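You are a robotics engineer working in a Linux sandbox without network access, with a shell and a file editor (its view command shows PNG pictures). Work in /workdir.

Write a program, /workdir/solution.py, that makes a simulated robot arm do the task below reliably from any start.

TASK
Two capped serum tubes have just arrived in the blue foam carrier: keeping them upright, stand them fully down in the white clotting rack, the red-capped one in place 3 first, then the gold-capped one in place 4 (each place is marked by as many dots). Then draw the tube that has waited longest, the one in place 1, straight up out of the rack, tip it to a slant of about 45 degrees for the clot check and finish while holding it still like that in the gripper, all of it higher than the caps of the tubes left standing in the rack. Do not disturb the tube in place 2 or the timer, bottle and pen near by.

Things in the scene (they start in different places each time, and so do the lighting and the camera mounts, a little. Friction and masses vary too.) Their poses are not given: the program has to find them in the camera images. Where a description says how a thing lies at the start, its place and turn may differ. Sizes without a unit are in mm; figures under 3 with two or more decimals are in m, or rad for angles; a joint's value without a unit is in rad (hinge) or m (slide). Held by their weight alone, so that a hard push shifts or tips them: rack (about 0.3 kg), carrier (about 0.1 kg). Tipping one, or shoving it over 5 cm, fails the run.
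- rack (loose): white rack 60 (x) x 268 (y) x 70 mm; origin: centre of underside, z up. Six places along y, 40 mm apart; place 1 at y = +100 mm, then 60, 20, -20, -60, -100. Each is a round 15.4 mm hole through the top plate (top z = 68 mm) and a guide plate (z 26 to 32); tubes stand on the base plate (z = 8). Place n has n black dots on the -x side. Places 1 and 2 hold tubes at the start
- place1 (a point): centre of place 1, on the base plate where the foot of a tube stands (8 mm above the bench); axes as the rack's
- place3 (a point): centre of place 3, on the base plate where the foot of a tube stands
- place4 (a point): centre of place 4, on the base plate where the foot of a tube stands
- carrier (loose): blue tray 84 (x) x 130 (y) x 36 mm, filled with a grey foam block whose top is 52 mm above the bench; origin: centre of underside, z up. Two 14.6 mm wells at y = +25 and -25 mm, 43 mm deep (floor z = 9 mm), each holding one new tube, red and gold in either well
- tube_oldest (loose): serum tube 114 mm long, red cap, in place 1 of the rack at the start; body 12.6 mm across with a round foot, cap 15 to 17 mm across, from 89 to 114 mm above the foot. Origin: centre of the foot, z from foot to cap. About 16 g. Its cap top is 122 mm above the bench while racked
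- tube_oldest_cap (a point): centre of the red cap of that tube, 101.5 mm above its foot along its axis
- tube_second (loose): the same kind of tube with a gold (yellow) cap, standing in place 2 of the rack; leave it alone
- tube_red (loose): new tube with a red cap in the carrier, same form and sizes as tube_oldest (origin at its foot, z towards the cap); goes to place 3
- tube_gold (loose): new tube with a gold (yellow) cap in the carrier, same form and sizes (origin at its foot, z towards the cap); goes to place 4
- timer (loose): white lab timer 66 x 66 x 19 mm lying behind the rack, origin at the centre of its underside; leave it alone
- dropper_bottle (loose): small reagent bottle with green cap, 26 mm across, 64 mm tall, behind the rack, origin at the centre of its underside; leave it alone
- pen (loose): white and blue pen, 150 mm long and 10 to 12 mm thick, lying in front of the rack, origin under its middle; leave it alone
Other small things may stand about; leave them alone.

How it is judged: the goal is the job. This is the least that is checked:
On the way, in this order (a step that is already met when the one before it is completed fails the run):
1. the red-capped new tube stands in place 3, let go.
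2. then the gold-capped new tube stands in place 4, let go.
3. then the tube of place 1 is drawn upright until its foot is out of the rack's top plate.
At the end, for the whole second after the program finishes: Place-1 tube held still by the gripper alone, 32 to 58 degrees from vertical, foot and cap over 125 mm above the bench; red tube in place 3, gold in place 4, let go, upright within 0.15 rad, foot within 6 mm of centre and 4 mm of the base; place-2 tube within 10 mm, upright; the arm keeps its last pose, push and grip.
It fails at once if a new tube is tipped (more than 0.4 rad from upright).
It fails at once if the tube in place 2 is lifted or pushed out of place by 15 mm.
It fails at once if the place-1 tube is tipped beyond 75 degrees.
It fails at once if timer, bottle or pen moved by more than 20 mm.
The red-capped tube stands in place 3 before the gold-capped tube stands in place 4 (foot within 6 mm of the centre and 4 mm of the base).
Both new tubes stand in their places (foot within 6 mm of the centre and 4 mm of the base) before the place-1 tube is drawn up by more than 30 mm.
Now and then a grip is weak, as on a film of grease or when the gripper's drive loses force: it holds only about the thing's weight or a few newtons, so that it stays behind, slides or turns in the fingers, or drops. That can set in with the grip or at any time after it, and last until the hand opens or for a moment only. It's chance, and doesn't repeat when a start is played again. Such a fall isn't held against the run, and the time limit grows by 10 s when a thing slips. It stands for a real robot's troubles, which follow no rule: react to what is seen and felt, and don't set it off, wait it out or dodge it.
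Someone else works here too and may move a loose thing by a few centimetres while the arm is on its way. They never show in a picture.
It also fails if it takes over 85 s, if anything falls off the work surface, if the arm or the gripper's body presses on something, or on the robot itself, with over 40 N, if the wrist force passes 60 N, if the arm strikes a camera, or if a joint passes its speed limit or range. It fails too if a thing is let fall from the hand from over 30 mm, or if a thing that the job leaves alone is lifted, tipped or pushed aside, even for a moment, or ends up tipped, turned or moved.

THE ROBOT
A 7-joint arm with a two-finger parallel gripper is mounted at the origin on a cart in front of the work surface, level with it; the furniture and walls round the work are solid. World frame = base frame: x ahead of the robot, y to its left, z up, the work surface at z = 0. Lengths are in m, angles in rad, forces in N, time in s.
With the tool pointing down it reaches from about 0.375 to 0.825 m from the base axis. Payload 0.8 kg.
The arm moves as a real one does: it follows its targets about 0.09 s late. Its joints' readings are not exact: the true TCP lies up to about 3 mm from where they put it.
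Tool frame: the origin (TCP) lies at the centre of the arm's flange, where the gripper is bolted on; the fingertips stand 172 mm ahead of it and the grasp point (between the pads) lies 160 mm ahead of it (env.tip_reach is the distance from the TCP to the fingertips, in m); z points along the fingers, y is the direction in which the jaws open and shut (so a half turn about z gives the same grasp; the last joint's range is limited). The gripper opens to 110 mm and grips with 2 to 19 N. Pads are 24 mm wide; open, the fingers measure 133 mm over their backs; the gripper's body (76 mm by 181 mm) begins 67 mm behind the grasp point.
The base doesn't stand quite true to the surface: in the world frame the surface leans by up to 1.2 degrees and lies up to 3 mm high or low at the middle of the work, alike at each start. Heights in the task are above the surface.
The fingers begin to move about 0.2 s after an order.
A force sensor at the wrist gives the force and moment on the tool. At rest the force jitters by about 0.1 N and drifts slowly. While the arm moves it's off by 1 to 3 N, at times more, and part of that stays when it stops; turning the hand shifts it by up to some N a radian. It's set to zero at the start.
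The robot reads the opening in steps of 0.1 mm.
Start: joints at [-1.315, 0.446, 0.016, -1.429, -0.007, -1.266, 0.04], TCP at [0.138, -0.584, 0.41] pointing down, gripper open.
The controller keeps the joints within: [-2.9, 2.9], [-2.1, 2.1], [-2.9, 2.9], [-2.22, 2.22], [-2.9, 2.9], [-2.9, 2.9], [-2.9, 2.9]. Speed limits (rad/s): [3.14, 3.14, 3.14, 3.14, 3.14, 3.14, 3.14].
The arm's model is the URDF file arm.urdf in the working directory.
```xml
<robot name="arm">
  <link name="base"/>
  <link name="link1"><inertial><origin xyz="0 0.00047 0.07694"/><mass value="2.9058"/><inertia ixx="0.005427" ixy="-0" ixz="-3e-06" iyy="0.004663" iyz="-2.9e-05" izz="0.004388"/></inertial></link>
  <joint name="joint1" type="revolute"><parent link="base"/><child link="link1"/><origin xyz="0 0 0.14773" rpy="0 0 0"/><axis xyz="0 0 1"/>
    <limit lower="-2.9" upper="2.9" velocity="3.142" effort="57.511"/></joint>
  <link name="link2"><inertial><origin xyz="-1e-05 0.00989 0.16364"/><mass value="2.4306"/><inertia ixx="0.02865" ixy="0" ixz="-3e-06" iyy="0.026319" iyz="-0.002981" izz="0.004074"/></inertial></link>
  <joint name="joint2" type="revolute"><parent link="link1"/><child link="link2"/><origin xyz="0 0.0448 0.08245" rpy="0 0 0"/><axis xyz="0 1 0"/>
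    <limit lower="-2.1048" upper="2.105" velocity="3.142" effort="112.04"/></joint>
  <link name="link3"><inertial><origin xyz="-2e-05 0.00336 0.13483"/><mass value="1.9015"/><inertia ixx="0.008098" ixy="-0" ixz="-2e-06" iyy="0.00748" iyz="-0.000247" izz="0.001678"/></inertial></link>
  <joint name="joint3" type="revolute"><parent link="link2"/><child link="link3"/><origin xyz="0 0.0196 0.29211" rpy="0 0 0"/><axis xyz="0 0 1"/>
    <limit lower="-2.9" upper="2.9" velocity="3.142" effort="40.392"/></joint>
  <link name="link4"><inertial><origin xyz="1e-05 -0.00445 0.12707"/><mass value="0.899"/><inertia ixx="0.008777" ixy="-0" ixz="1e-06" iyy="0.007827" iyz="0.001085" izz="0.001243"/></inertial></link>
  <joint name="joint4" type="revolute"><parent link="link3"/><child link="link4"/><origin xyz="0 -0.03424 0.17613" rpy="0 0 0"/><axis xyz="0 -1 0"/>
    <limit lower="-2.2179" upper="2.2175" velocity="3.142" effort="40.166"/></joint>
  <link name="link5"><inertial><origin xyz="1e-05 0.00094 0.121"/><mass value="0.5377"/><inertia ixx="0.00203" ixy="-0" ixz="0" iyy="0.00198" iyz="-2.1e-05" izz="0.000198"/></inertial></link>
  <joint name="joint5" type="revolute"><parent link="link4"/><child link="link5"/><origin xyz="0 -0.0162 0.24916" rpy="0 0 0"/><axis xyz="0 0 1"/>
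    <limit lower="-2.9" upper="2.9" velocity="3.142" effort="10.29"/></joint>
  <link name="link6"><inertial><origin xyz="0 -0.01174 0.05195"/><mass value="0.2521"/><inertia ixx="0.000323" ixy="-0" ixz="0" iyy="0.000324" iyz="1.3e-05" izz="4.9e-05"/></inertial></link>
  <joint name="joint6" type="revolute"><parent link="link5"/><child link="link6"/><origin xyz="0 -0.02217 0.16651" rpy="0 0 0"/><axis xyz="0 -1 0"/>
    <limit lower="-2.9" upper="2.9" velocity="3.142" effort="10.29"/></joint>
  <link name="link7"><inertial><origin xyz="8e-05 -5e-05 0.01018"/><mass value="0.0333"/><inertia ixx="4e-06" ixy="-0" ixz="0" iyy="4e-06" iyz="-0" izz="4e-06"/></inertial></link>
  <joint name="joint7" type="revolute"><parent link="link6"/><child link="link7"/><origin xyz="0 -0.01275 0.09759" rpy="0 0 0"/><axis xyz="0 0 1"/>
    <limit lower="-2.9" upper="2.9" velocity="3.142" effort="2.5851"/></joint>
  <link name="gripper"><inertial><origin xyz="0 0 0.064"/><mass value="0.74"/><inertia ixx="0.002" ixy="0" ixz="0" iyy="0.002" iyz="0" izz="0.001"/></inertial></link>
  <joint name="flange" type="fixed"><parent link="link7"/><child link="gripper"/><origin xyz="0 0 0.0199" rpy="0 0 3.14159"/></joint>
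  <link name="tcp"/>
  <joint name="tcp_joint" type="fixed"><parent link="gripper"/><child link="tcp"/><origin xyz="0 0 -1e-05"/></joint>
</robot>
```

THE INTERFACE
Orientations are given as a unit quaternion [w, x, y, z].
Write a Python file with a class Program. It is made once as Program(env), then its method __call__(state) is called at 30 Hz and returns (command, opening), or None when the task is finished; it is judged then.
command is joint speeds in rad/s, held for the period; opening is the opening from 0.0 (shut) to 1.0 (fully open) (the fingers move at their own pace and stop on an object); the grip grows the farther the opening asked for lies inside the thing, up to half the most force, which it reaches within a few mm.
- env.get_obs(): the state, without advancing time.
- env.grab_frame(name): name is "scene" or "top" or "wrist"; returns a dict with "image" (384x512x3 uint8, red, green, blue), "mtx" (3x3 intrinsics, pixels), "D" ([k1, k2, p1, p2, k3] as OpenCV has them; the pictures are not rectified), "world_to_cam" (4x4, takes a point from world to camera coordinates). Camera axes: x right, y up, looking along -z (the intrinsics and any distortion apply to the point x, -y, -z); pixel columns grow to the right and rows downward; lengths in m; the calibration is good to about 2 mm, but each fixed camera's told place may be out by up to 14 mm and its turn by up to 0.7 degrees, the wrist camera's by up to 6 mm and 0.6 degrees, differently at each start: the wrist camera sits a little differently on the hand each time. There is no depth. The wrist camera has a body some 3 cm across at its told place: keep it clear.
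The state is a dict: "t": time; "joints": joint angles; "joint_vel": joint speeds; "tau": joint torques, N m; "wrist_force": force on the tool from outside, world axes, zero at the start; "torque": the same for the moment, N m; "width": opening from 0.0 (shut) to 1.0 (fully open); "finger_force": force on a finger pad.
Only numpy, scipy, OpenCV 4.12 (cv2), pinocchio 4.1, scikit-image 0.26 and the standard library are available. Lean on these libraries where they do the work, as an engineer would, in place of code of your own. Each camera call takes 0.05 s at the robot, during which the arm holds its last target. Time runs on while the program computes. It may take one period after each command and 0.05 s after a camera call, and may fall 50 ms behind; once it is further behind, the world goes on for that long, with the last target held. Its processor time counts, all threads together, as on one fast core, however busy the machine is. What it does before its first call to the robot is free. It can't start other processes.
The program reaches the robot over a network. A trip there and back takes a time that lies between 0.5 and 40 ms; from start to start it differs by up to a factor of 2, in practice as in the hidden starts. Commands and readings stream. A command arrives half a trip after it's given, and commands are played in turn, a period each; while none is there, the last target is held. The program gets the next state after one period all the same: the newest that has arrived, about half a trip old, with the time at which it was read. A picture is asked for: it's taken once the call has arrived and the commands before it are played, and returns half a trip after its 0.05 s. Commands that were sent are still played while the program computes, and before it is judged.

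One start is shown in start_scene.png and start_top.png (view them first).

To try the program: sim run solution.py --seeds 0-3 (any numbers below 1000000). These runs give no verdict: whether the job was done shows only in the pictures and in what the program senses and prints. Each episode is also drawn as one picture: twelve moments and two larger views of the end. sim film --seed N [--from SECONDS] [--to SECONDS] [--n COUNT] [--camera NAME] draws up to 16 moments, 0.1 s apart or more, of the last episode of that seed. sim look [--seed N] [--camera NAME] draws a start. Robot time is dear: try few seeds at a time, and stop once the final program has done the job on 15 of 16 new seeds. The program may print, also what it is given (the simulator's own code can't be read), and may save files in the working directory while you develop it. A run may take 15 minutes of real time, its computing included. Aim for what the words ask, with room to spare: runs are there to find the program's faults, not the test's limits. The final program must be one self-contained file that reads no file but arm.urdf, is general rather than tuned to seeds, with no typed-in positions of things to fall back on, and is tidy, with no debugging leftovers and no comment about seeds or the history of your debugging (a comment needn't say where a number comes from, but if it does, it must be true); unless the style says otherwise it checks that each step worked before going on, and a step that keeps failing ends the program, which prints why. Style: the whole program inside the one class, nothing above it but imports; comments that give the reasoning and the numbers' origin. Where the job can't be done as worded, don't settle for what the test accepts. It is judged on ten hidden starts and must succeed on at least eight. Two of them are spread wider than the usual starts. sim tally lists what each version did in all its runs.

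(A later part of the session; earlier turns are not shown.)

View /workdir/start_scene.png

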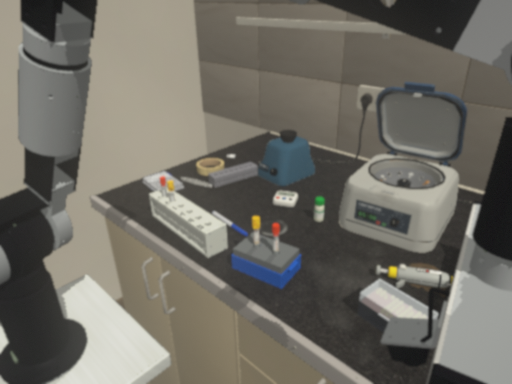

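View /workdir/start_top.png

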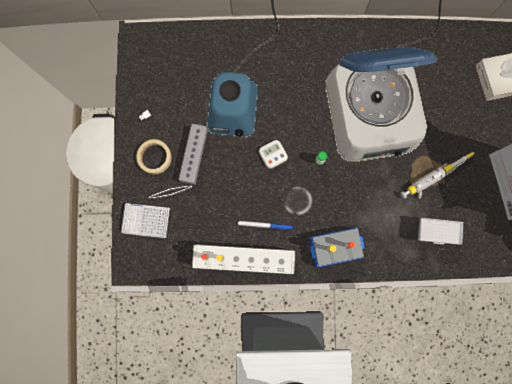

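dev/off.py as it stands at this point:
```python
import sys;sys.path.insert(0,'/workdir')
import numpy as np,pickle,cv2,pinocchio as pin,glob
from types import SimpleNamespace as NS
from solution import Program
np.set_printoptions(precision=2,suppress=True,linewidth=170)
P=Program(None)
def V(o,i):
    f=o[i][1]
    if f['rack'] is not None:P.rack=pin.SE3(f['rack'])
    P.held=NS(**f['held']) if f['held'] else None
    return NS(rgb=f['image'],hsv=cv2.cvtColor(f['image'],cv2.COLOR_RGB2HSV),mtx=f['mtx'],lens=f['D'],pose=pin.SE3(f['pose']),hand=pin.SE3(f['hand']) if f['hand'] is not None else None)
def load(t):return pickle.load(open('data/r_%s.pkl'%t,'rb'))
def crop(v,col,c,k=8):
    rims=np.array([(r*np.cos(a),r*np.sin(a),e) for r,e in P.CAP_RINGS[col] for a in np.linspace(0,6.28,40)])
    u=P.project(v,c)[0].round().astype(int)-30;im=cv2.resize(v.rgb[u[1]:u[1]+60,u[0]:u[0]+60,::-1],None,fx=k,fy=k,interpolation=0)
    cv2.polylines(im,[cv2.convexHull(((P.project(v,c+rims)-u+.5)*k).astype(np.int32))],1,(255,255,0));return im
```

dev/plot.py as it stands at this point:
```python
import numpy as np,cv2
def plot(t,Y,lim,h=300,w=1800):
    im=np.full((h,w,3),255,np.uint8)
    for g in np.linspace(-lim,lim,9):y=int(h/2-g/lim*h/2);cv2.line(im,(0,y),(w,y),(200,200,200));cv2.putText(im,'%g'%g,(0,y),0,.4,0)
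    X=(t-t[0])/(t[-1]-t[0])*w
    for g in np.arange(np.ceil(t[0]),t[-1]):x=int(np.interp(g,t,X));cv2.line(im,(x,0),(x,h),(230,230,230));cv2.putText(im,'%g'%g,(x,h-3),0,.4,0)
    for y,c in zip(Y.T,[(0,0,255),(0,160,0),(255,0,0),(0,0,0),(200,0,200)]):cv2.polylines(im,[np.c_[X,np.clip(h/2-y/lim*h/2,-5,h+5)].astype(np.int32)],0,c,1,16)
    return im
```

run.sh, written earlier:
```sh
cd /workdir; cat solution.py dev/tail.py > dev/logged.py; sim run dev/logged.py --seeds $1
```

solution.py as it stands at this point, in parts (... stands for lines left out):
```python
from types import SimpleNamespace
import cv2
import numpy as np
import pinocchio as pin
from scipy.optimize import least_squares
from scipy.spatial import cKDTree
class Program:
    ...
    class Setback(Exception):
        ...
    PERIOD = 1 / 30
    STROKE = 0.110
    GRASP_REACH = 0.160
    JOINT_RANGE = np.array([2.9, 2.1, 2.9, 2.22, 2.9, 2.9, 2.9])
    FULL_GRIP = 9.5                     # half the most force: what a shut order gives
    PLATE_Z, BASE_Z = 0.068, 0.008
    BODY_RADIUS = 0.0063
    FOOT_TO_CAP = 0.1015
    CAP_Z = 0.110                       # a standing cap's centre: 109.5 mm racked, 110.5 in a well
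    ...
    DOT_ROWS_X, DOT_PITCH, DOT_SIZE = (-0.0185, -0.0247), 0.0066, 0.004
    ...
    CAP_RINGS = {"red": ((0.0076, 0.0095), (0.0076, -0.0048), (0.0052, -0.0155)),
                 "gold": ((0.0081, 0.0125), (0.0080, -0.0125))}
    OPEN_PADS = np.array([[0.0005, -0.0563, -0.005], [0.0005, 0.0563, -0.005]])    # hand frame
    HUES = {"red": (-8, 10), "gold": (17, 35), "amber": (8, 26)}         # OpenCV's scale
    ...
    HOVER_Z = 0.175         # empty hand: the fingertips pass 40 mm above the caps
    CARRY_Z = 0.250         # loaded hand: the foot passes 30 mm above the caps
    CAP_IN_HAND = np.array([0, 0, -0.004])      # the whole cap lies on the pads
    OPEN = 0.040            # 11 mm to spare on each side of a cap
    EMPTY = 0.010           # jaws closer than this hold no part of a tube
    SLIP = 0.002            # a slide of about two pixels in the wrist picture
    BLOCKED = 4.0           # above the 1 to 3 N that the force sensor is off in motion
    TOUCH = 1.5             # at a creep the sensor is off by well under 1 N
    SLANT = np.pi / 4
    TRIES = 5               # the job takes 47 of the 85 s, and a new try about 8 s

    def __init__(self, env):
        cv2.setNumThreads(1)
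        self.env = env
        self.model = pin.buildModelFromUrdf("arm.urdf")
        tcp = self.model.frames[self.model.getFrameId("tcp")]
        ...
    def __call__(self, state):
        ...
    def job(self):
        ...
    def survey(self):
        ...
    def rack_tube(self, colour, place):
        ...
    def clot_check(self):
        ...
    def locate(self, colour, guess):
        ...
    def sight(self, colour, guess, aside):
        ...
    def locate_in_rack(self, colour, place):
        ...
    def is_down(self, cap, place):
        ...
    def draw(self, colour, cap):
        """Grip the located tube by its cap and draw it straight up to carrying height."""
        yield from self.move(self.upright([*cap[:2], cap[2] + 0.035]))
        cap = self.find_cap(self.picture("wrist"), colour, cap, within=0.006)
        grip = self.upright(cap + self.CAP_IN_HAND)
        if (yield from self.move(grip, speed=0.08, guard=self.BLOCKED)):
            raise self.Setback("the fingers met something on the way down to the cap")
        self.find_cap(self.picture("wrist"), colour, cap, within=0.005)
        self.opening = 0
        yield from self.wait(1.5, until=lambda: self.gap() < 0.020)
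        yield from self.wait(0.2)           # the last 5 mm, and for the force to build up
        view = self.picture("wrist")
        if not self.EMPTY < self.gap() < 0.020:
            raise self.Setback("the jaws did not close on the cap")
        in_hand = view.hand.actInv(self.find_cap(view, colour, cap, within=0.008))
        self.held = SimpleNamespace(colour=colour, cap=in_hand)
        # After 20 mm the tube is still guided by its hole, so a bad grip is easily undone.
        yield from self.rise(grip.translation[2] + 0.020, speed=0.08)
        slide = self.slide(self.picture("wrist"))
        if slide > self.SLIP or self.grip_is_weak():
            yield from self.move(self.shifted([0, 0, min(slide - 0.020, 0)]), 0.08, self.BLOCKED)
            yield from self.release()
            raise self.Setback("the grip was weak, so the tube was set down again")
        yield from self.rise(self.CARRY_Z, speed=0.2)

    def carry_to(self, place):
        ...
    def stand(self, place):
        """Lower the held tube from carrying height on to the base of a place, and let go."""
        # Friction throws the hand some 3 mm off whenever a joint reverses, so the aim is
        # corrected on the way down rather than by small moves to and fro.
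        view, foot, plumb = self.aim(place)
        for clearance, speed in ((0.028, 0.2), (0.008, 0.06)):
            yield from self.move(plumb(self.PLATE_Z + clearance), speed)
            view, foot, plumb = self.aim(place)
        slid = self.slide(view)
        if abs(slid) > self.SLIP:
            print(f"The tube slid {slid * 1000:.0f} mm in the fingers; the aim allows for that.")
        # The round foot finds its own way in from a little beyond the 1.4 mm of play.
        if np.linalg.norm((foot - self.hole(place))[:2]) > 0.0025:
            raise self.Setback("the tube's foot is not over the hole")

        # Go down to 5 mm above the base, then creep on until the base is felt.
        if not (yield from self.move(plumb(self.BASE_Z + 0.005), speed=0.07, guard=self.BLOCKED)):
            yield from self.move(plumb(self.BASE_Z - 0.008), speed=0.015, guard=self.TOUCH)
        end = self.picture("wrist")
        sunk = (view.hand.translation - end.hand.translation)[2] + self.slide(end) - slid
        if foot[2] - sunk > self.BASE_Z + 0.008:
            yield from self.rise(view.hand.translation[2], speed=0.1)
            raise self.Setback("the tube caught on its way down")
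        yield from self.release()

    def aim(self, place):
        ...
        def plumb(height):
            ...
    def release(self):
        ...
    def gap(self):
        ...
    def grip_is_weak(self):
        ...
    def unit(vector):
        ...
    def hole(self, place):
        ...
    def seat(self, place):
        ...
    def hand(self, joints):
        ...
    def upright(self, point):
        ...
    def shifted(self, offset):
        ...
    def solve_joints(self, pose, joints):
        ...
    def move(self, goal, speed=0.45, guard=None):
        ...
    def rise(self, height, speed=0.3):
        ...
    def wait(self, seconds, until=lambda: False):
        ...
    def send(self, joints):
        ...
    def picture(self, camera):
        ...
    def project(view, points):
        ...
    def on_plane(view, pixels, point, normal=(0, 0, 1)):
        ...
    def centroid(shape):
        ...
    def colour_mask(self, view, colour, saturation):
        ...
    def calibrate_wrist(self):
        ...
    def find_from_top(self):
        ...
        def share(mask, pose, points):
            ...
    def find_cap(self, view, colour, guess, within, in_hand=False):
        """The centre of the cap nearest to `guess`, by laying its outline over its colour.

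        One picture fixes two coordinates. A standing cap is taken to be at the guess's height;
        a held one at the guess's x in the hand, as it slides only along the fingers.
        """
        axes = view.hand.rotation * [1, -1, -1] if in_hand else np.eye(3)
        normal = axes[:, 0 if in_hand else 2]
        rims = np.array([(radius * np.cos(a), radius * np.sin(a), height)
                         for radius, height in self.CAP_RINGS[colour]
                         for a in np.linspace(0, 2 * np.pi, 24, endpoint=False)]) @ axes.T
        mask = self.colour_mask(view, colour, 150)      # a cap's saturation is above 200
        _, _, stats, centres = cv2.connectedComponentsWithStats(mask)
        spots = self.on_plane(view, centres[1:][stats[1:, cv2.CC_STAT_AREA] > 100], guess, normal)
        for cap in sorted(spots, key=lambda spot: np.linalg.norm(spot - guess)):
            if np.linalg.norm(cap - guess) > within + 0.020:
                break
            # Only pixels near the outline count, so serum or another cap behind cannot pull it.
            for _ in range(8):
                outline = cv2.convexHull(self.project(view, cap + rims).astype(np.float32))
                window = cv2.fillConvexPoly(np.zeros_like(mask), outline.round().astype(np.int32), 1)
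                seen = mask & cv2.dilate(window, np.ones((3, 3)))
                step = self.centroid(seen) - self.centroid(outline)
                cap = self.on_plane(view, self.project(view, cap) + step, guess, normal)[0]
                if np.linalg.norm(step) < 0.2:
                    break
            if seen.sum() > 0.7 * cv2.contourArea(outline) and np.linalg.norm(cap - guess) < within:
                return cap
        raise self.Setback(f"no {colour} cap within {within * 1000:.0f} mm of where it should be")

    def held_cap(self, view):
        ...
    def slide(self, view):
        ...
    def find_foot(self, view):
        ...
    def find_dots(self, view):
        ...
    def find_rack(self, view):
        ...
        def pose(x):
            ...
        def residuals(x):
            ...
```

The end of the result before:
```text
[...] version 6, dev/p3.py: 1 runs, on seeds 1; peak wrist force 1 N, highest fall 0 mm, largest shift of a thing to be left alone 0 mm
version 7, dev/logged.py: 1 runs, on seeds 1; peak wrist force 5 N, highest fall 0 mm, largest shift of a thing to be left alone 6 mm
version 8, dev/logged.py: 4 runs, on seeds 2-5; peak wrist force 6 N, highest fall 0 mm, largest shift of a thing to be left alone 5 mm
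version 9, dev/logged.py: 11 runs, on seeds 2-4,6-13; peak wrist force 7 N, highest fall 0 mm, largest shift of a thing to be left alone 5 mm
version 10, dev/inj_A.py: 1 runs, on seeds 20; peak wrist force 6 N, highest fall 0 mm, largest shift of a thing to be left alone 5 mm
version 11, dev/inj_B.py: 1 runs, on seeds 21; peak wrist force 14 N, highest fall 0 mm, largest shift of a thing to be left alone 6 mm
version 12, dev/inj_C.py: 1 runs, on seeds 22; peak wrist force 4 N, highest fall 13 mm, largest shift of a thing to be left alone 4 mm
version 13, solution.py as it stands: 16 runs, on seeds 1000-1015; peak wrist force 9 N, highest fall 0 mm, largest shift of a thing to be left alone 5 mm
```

```bash
cd /workdir; python3 - <<'E'
import sys;sys.path.insert(0,'dev')
from off import *
np.set_printoptions(precision=1)
for fn in sorted(glob.glob('old/r_*.pkl'))[:8]:
    o=pickle.load(open(fn,'rb'));print(fn);r0=None
    for i in range(8,len(o)):
        v=V(o,i)
        if not(P.held and v.hand.translation[2]>.24 or not P.held and v.hand.translation[2]>.17):continue
        try:
            P.find_rack(v);s=P.seat(2);r0=s if r0 is None else r0
            try:c=(P.find_cap(v,'gold',s,.012)-s)[:2]*1e3
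            except Exception:continue
            print('  t %.1f hole2 moved'%o[i][2]['t'],(s-r0)[:2]*1e3,'cap2 off hole',c)
        except Exception:pass
E
```

```text
old/r_289496.pkl
  t 18.4 hole2 moved [ 0.1 -0.4] cap2 off hole [-0.3 -0.4]
  t 19.2 hole2 moved [ 0.1 -0.5] cap2 off hole [-0.3 -0.1]
  t 19.2 hole2 moved [ 0.1 -0.5] cap2 off hole [-0.3 -0.1]
  t 27.7 hole2 moved [ 0.1 -0.3] cap2 off hole [0.5 1.7]
  t 27.7 hole2 moved [ 0.2 -0.4] cap2 off hole [0.5 1.5]
  t 35.0 hole2 moved [-0.  -0.4] cap2 off hole [-0.2 -0.1]
  t 35.9 hole2 moved [-0.  -0.6] cap2 off hole [-0.3 -0.2]
  t 35.9 hole2 moved [-0.1 -0.6] cap2 off hole [-0.3 -0.2]
  t 38.0 hole2 moved [ 0.2 -0.4] cap2 off hole [-0.4 -0.5]
  t 38.0 hole2 moved [ 0.2 -0.4] cap2 off hole [-0.4 -0.5]
old/r_314168.pkl
  t 18.0 hole2 moved [0.2 0.5] cap2 off hole [-0.7  0.5]
  t 18.8 hole2 moved [-0.2  0.2] cap2 off hole [-0.6  0.5]
  t 18.8 hole2 moved [-0.1  0.2] cap2 off hole [-0.5  0.3]
  t 20.2 hole2 moved [-0.3  1.5] cap2 off hole [0.1 0.6]
  t 27.1 hole2 moved [-0.1 -0.2] cap2 off hole [-1.3  0.8]
  t 27.1 hole2 moved [-0.2 -0.1] cap2 off hole [-1.2  0.7]
  t 34.5 hole2 moved [-0.1  0.3] cap2 off hole [-0.5  0.5]
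  t 35.3 hole2 moved [-0.4  0.1] cap2 off hole [-0.7  0.8]
  t 35.3 hole2 moved [-0.3  0. ] cap2 off hole [-0.7  0.5]
  t 37.5 hole2 moved [0.4 0.5] cap2 off hole [-0.7  0.4]
  t 37.5 hole2 moved [0.4 0.5] cap2 off hole [-0.6  0.3]
  t 44.3 hole2 moved [-2.8  1.3] cap2 off hole [-2.4 -0.9]
  t 44.9 hole2 moved [-2.8  1.4] cap2 off hole [-2.5 -0.9]
old/r_365054.pkl
  t 18.1 hole2 moved [-0.4 -0.2] cap2 off hole [-0.7 -0.3]
  t 18.9 hole2 moved [-0.8 -0.3] cap2 off hole [-0.7 -0.2]
  t 18.9 hole2 moved [-0.7 -0.3] cap2 off hole [-0.8 -0.2]
  t 28.0 hole2 moved [-0.4 -0.2] cap2 off hole [ 5.4 -1.1]
  t 28.0 hole2 moved [-0.3 -0.3] cap2 off hole [ 5.2 -1.2]
  t 35.4 hole2 moved [-0.6 -0.3] cap2 off hole [-0.9 -0.2]
  t 36.2 hole2 moved [-1.1 -0.4] cap2 off hole [-0.9 -0. ]
  t 36.2 hole2 moved [-1.1 -0.4] cap2 off hole [-0.9  0. ]
  t 38.4 hole2 moved [-0.1 -0.3] cap2 off hole [-0.8 -0.4]
  t 38.4 hole2 moved [-0.1 -0.2] cap2 off hole [-0.8 -0.4]
  t 45.6 hole2 moved [-1.8  1.2] cap2 off hole [-2.7  2.5]
  t 46.2 hole2 moved [-1.8  1.3] cap2 off hole [-2.7  2.3]
old/r_389612.pkl
  t 19.0 hole2 moved [ 0.  -0.8] cap2 off hole [-0.7 -0.4]
  t 19.8 hole2 moved [-0.4 -0.7] cap2 off hole [-0.7 -0.1]
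  t 19.8 hole2 moved [-0.4 -0.7] cap2 off hole [-0.7 -0.1]
  t 28.2 hole2 moved [-0.2 -0.4] cap2 off hole [-0.7 -6.4]
  t 28.2 hole2 moved [-0.3 -0.3] cap2 off hole [-0.6 -6.5]
  t 35.7 hole2 moved [-0.4 -0.7] cap2 off hole [-0.6 -0.1]
  t 36.5 hole2 moved [-0.9 -0.8] cap2 off hole [-0.5  0.3]
  t 36.5 hole2 moved [-0.9 -0.8] cap2 off hole [-0.5  0.3]
  t 38.7 hole2 moved [ 0.4 -0.8] cap2 off hole [-0.8 -0.5]
  t 38.7 hole2 moved [ 0.4 -0.8] cap2 off hole [-0.8 -0.5]
  t 45.8 hole2 moved [-1.6  0.9] cap2 off hole [2.3 1.2]
  t 46.4 hole2 moved [-1.6  1. ] cap2 off hole [2.3 1.2]
old/r_426646.pkl
  t 10.7 hole2 moved [0. 0.] cap2 off hole [-1.2 -1.3]
  t 18.8 hole2 moved [0.3 0.2] cap2 off hole [-0.3 -0.2]
  t 19.6 hole2 moved [0.1 0.1] cap2 off hole [-0.3 -0.1]
  t 19.6 hole2 moved [0.1 0.1] cap2 off hole [-0.3 -0.2]
  t 28.4 hole2 moved [-0.2 -0.6] cap2 off hole [-2.  -0.5]
  t 28.4 hole2 moved [-0.1 -0.5] cap2 off hole [-2.  -0.6]
  t 35.8 hole2 moved [0.2 0.2] cap2 off hole [-0.4 -0. ]
  t 36.6 hole2 moved [-0.   0.2] cap2 off hole [-0.3 -0.1]
  t 36.6 hole2 moved [-0.1  0.2] cap2 off hole [-0.3 -0.2]
  t 38.8 hole2 moved [0.5 0.2] cap2 off hole [-0.3 -0.2]
  t 38.8 hole2 moved [0.4 0.3] cap2 off hole [-0.3 -0.3]
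  t 46.2 hole2 moved [2.9 2.3] cap2 off hole [2.5 1.9]
  t 46.2 hole2 moved [2.9 2.3] cap2 off hole [2.4 1.8]
  t 53.3 hole2 moved [-0.9  2.1] cap2 off hole [2.6 1.8]
  t 53.9 hole2 moved [-0.9  2.2] cap2 off hole [2.6 1.6]
old/r_467447.pkl
  t 18.3 hole2 moved [-0.2 -0.5] cap2 off hole [-0.7 -0.4]
  t 19.1 hole2 moved [-0.5 -0.6] cap2 off hole [-0.7 -0. ]
  t 19.1 hole2 moved [-0.5 -0.6] cap2 off hole [-0.6 -0. ]
  t 27.9 hole2 moved [-0.4 -0.3] cap2 off hole [-0.6  2.6]
  t 27.9 hole2 moved [-0.3 -0.3] cap2 off hole [-0.9  2.4]
  t 35.5 hole2 moved [-0.4 -0.6] cap2 off hole [-0.6 -0.1]
  t 36.3 hole2 moved [-0.8 -0.8] cap2 off hole [-0.6 -0.1]
  t 36.3 hole2 moved [-0.8 -0.8] cap2 off hole [-0.7 -0.2]
  t 38.5 hole2 moved [-0.  -0.4] cap2 off hole [-0.7 -0.8]
  t 38.5 hole2 moved [-0.  -0.4] cap2 off hole [-0.7 -0.7]
old/r_728274.pkl
  t 18.5 hole2 moved [-0.5 -0.4] cap2 off hole [-0.6 -0.2]
  t 19.3 hole2 moved [-0.8 -0.6] cap2 off hole [-0.6 -0.2]
  t 19.3 hole2 moved [-0.8 -0.6] cap2 off hole [-0.6 -0.1]
  t 28.2 hole2 moved [-0.4 -0.3] cap2 off hole [ 0.9 -0.6]
  t 28.2 hole2 moved [-0.4 -0.3] cap2 off hole [ 0.8 -0.7]
  t 35.8 hole2 moved [-0.7 -0.5] cap2 off hole [-0.8 -0.2]
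  t 36.6 hole2 moved [-1.  -0.7] cap2 off hole [-0.6  0.2]
  t 36.6 hole2 moved [-1.  -0.7] cap2 off hole [-0.6  0.2]
  t 38.7 hole2 moved [-0.5 -0.2] cap2 off hole [-0.6 -0.3]
  t 38.7 hole2 moved [-0.5 -0.2] cap2 off hole [-0.5 -0.3]
  t 46.0 hole2 moved [-0.7  0.8] cap2 off hole [-5.6  1.4]
old/r_730252.pkl
  t 18.8 hole2 moved [ 0.6 -0.7] cap2 off hole [-0.5 -0.5]
  t 19.6 hole2 moved [ 0.2 -0.7] cap2 off hole [-0.3 -0.4]
  t 19.6 hole2 moved [ 0.2 -0.7] cap2 off hole [-0.3 -0.3]
  t 28.0 hole2 moved [-0.3 -0.2] cap2 off hole [ 0.7 -0. ]
  t 28.0 hole2 moved [-0.3 -0.1] cap2 off hole [ 0.8 -0. ]
  t 35.4 hole2 moved [ 0.3 -0.7] cap2 off hole [-0.4 -0.4]
  t 36.2 hole2 moved [ 0.1 -0.7] cap2 off hole [-0.2  0. ]
  t 36.2 hole2 moved [ 0.1 -0.8] cap2 off hole [-0.3 -0.1]
  t 38.4 hole2 moved [ 0.6 -0.7] cap2 off hole [-0.3 -0.6]
  t 38.4 hole2 moved [ 0.6 -0.7] cap2 off hole [-0.3 -0.6]
```

```bash
cd /workdir; python3 - <<'E'
import sys,glob;sys.path.insert(0,'dev')
from plot import *
ims=[]
for fn in sorted(glob.glob('old/r_*.npy'))[:8]:
    T=np.load(fn);i=np.nonzero(np.diff(T[:,12])>0)[0][-1];S=T[i-22:i+70]
    ims.append(plot(S[:,0],np.c_[(S[:,1:3]-S[0,1:3])*1e3,(S[:,3]-S[0,3])*50,S[:,4]],6,300,900))
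cv2.imwrite('m.png',np.vstack([np.hstack(ims[i:i+2]) for i in range(0,8,2)]))
T=np.load('data/id.npy')[:270];t=T[:,0];ims=[]
for j in (1,3,5):
    ims.append(plot(t[4:],np.c_[(T[4:,14+j]-T[:-4,7+j])*1e3,np.gradient(T[:-4,7+j])*30*30],16,400))
cv2.imwrite('m2.png',np.vstack(ims))
E
```

View /workdir/m.png

View /workdir/m2.png

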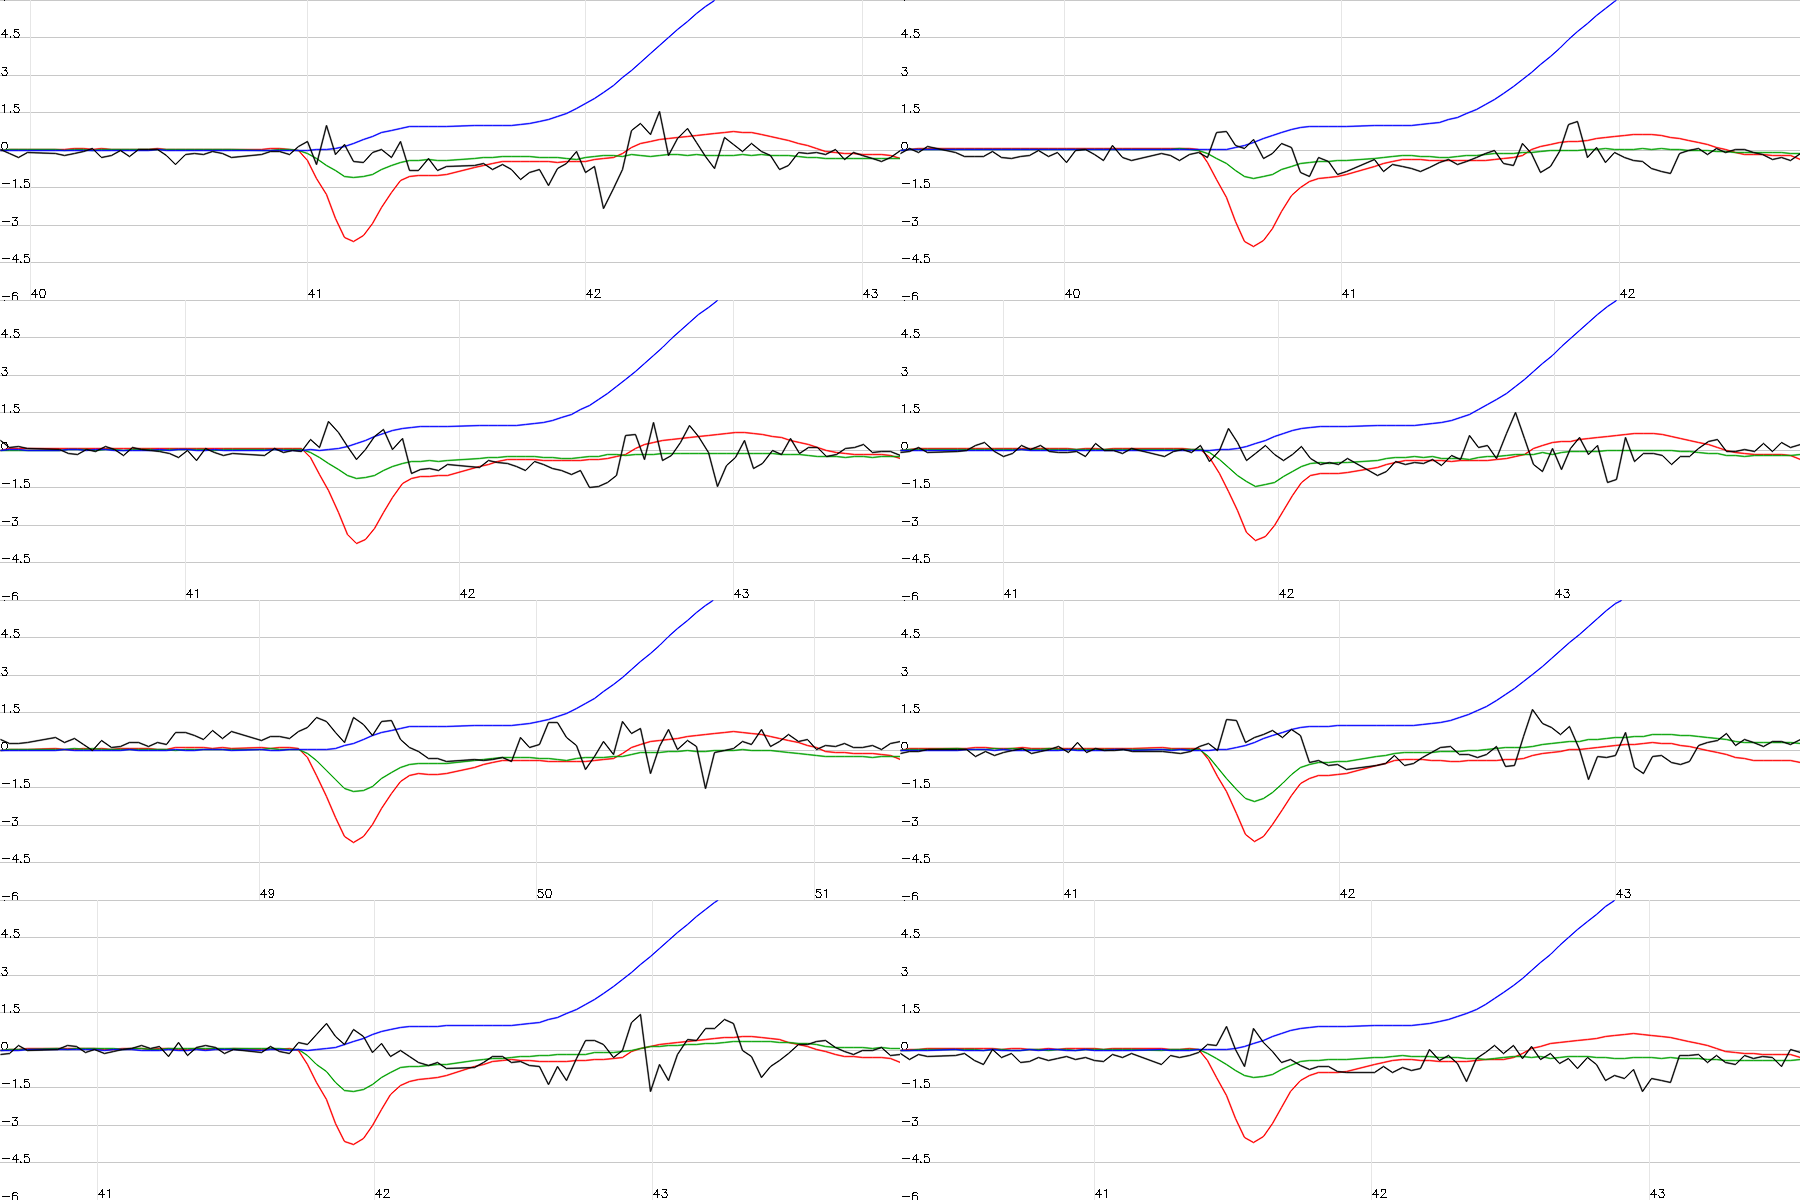

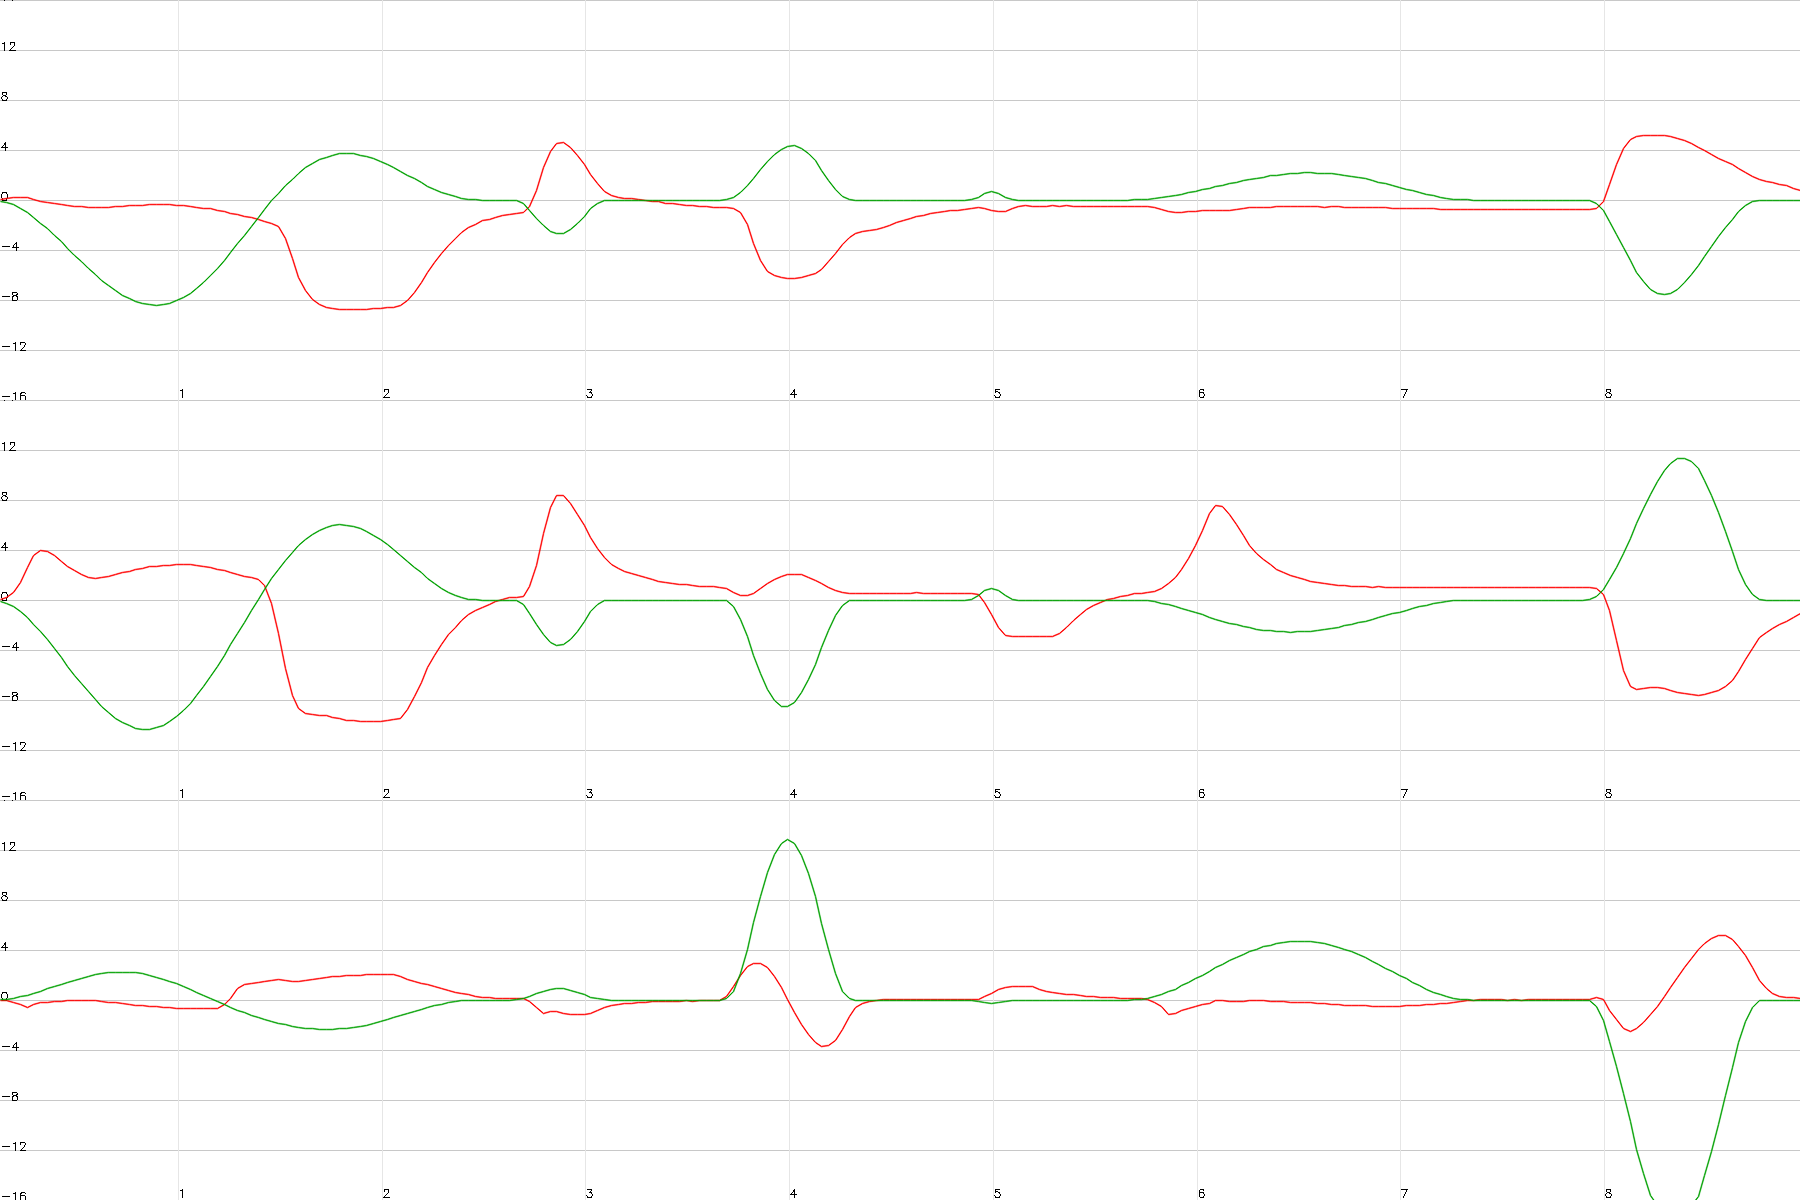

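```bash
cd /workdir; cp solution.py dev/v13.py; python3 - <<'E'
s=open('solution.py').read()
def R(a,b):
    global s
    assert a in s,a
    s=s.replace(a,b)
R('''        grip = self.upright(cap + self.CAP_IN_HAND)
        if (yield from self.move(grip, speed=0.08, guard=self.BLOCKED)):
            raise self.Setback("the fingers met something on the way down to the cap")
''','''        # Joint friction makes the hand swerve by up to 4 mm as it turns from sinking to rising,
        # which would drag the rack by the tube. So that turn is made with the jaws still open.
        grip = cap + self.CAP_IN_HAND
        if (yield from self.move(self.upright(grip - [0, 0, 0.005]), 0.08, self.BLOCKED)):
            raise self.Setback("the fingers met something on the way down to the cap")
        yield from self.rise(grip[2])
''')
R("grip.translation[2] + 0.020","grip[2] + 0.020")
R("Friction throws the hand some 3 mm off","Friction throws the hand 3 to 4 mm off")
R("the job takes 47 of the 85 s, and a new try about 8 s","the job takes about 50 of the 85 s, and a new try about 8 s")
R('''                window = cv2.fillConvexPoly(np.zeros_like(mask), outline.round().astype(np.int32), 1)
''','''                window = cv2.fillConvexPoly(np.zeros_like(mask), np.int32(outline.round()), 1)
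''')
open('solution.py','w').write(s)
E
mv data/r_* old/; bash dev/run.sh 9-10; sim tally | tail -1; grep -h "gap" data/r_*.txt | grep -B1 "gap 14" | grep -A1 "gap 40"; python3 - <<'E'
import sys,glob;sys.path.insert(0,'dev')
from plot import *
cols=[]
for fn in sorted(glob.glob('data/r_*.npy')):
    T=np.load(fn);ims=[]
    for i in np.nonzero(np.diff(T[:,12])>0)[0][-3:]:
        S=T[i-35:i+70];ims.append(plot(S[:,0],np.c_[(S[:,1:3]-S[0,1:3])*1e3,(S[:,3]-S[0,3])*50,S[:,11]/2],6,300,900))
    cols.append(np.vstack(ims))
cv2.imwrite('m.png',np.hstack(cols))
E
```

View /workdir/m.png

```text
seed 9: ran (46.86 s)
  peaks (forces smoothed over 0.04 s; joint_speed as a share of its limit): {'wrist_N': 5.51, 'joint_speed': 0.36}
  printed:
    Done: both new tubes are racked and the oldest is held at a slant.
      [dev] tag 314168
seed 10: ran (48.15 s)
  peaks (forces smoothed over 0.04 s; joint_speed as a share of its limit): {'wrist_N': 5.07, 'joint_speed': 0.37}
  printed:
    Done: both new tubes are racked and the oldest is held at a slant.
      [dev] tag 365054
seed 9 drawn, picture: /workdir/pics/film_45_9.png
seed 10 drawn, picture: /workdir/pics/film_45_10.png
2 run
The program as it stands hasn't run.
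6.53 #5 cap red [455.4 -77.1 107.5] hand [-0.6 -1.9 -5.8] gap 40.0
7.21 #6 cap red [455.8 -77.  107.5] hand [-0.7  0.1 -3.6] gap 14.9
--
23.38 #19 cap gold [426.2 -36.5 107.7] hand [ 0.1 -1.8 -5.8] gap 40.0
24.04 #20 cap gold [426.6 -36.3 107.7] hand [-0.6  0.2 -3.6] gap 14.9
--
40.21 #34 cap red [576.8 138.2 108. ] hand [-0.9 -1.4 -6.4] gap 40.0
40.88 #35 cap red [577.2 138.3 108. ] hand [-0.8  0.1 -3.5] gap 14.9
--
6.23 #5 cap red [ 435.8 -208.5  108. ] hand [-0.1 -1.5 -5.9] gap 40.0
6.94 #6 cap red [ 436.4 -208.7  108. ] hand [-0.5  0.2 -3.5] gap 14.9
--
23.80 #19 cap gold [ 439.1 -259.2  108.5] hand [ 0.8 -1.2 -6. ] gap 40.0
24.52 #20 cap gold [ 439.9 -259.2  108.5] hand [ 0.1  0.1 -3.5] gap 14.9
--
41.02 #34 cap red [615.4 155.6 110.2] hand [-0.8 -1.2 -6.7] gap 40.0
41.74 #35 cap red [615.8 155.6 110.2] hand [ 0.   0.2 -3.4] gap 14.9
```

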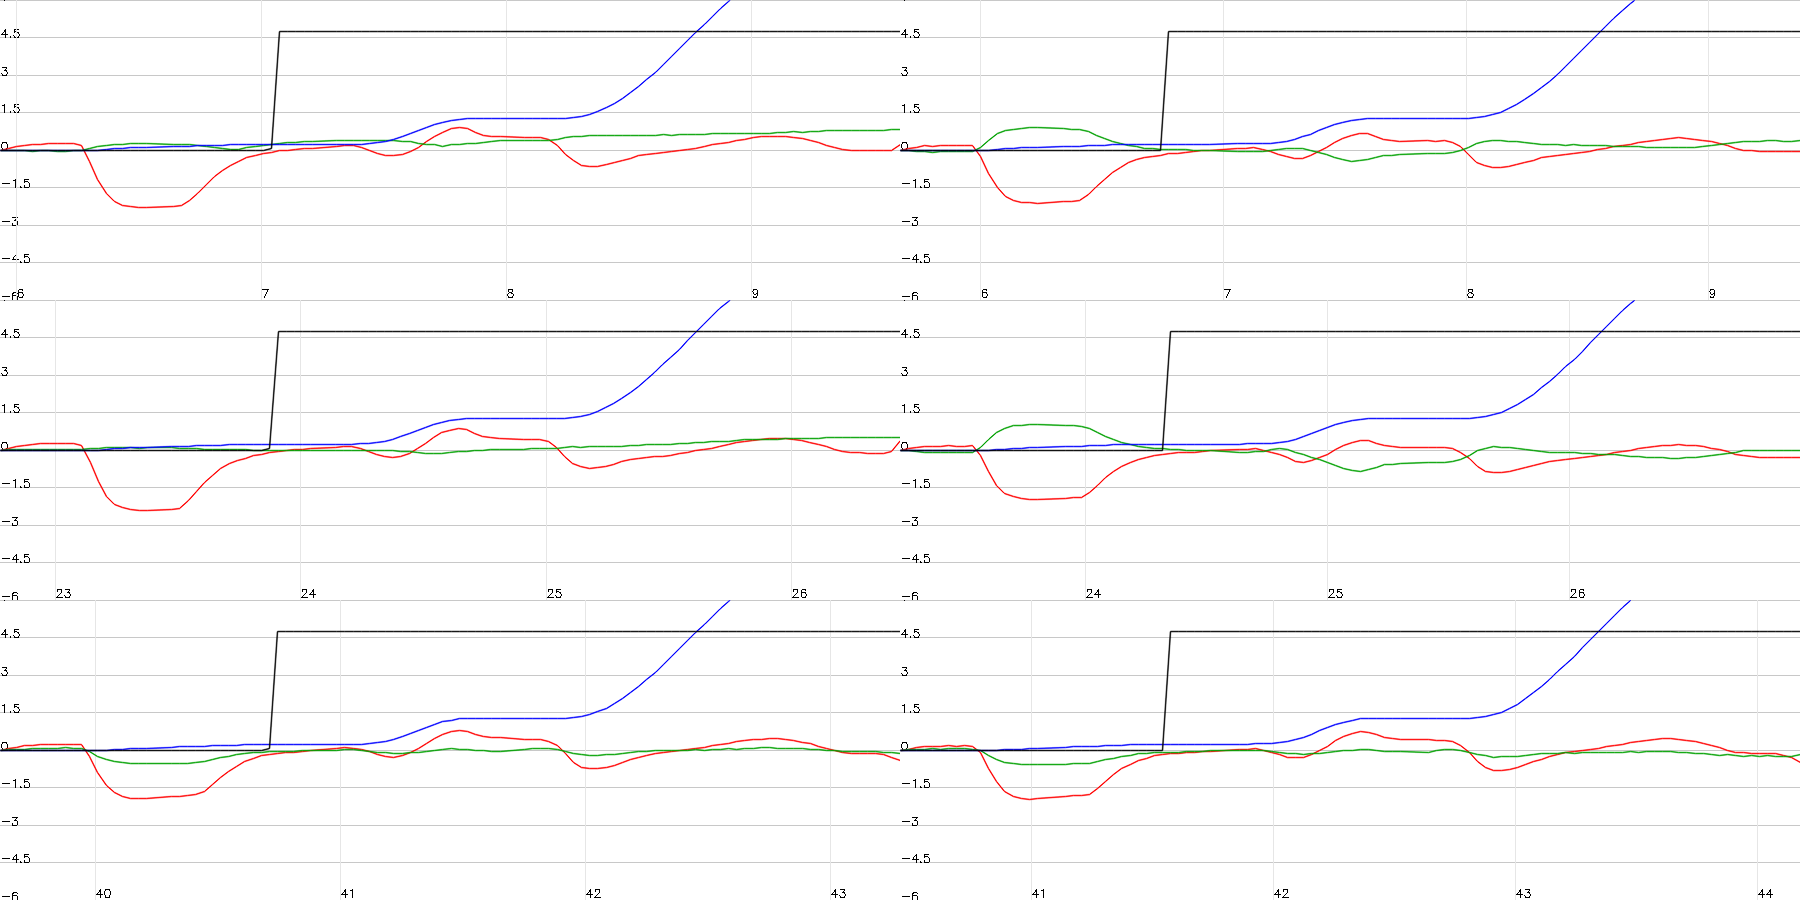

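```bash
cd /workdir; sim tally | tail -3; sim run solution.py --seeds 2000-2007 | grep -v -E "drawn|printed"; sim tally | tail -1
```

```text
version 13, solution.py: 16 runs, on seeds 1000-1015; peak wrist force 9 N, highest fall 0 mm, largest shift of a thing to be left alone 5 mm
version 14, dev/logged.py: 2 runs, on seeds 9-10; peak wrist force 6 N, highest fall 0 mm, largest shift of a thing to be left alone 0 mm
The program as it stands hasn't run.
seed 2000: ran (15.26 s)
  peaks (forces smoothed over 0.04 s; joint_speed as a share of its limit): {'wrist_N': 0.85, 'joint_speed': 0.33}
    10.9 s, racking the red tube: too few of the rack's dots show
    11.8 s, racking the red tube: the rack's dots do not show
    12.5 s, racking the red tube: the rack's dots do not show
    13.2 s, racking the red tube: the rack's dots do not show
    13.9 s, racking the red tube: the rack's dots do not show
    Stopped: racking the red tube failed 5 times, for the reasons above.
seed 2001: ran (48.62 s)
  peaks (forces smoothed over 0.04 s; joint_speed as a share of its limit): {'wrist_N': 5.39, 'joint_speed': 0.3}
    Done: both new tubes are racked and the oldest is held at a slant.
seed 2002: ran (47.95 s)
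  peaks (forces smoothed over 0.04 s; joint_speed as a share of its limit): {'wrist_N': 5.39, 'joint_speed': 0.36}
    Done: both new tubes are racked and the oldest is held at a slant.
seed 2003: ran (55.3 s)
  peaks (forces smoothed over 0.04 s; joint_speed as a share of its limit): {'wrist_N': 5.64, 'joint_speed': 0.42}
    43.6 s, the clot check: the grip was weak, so the tube was set down again
    Done: both new tubes are racked and the oldest is held at a slant.
seed 2004: ran (47.3 s)
  peaks (forces smoothed over 0.04 s; joint_speed as a share of its limit): {'wrist_N': 6.9, 'joint_speed': 0.36}
    The tube slid 6 mm in the fingers; the aim allows for that.
    Done: both new tubes are racked and the oldest is held at a slant.
seed 2005: ran (48.0 s)
  peaks (forces smoothed over 0.04 s; joint_speed as a share of its limit): {'wrist_N': 4.31, 'joint_speed': 0.33}
    Done: both new tubes are racked and the oldest is held at a slant.
seed 2006: ran (48.04 s)
  peaks (forces smoothed over 0.04 s; joint_speed as a share of its limit): {'wrist_N': 7.43, 'joint_speed': 0.35}
    Done: both new tubes are racked and the oldest is held at a slant.
seed 2007: ran (47.29 s)
  peaks (forces smoothed over 0.04 s; joint_speed as a share of its limit): {'wrist_N': 6.33, 'joint_speed': 0.37}
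    Done: both new tubes are racked and the oldest is held at a slant.
8 run
version 15, solution.py as it stands: 8 runs, on seeds 2000-2007; peak wrist force 7 N, highest fall 0 mm, largest shift of a thing to be left alone 5 mm
```

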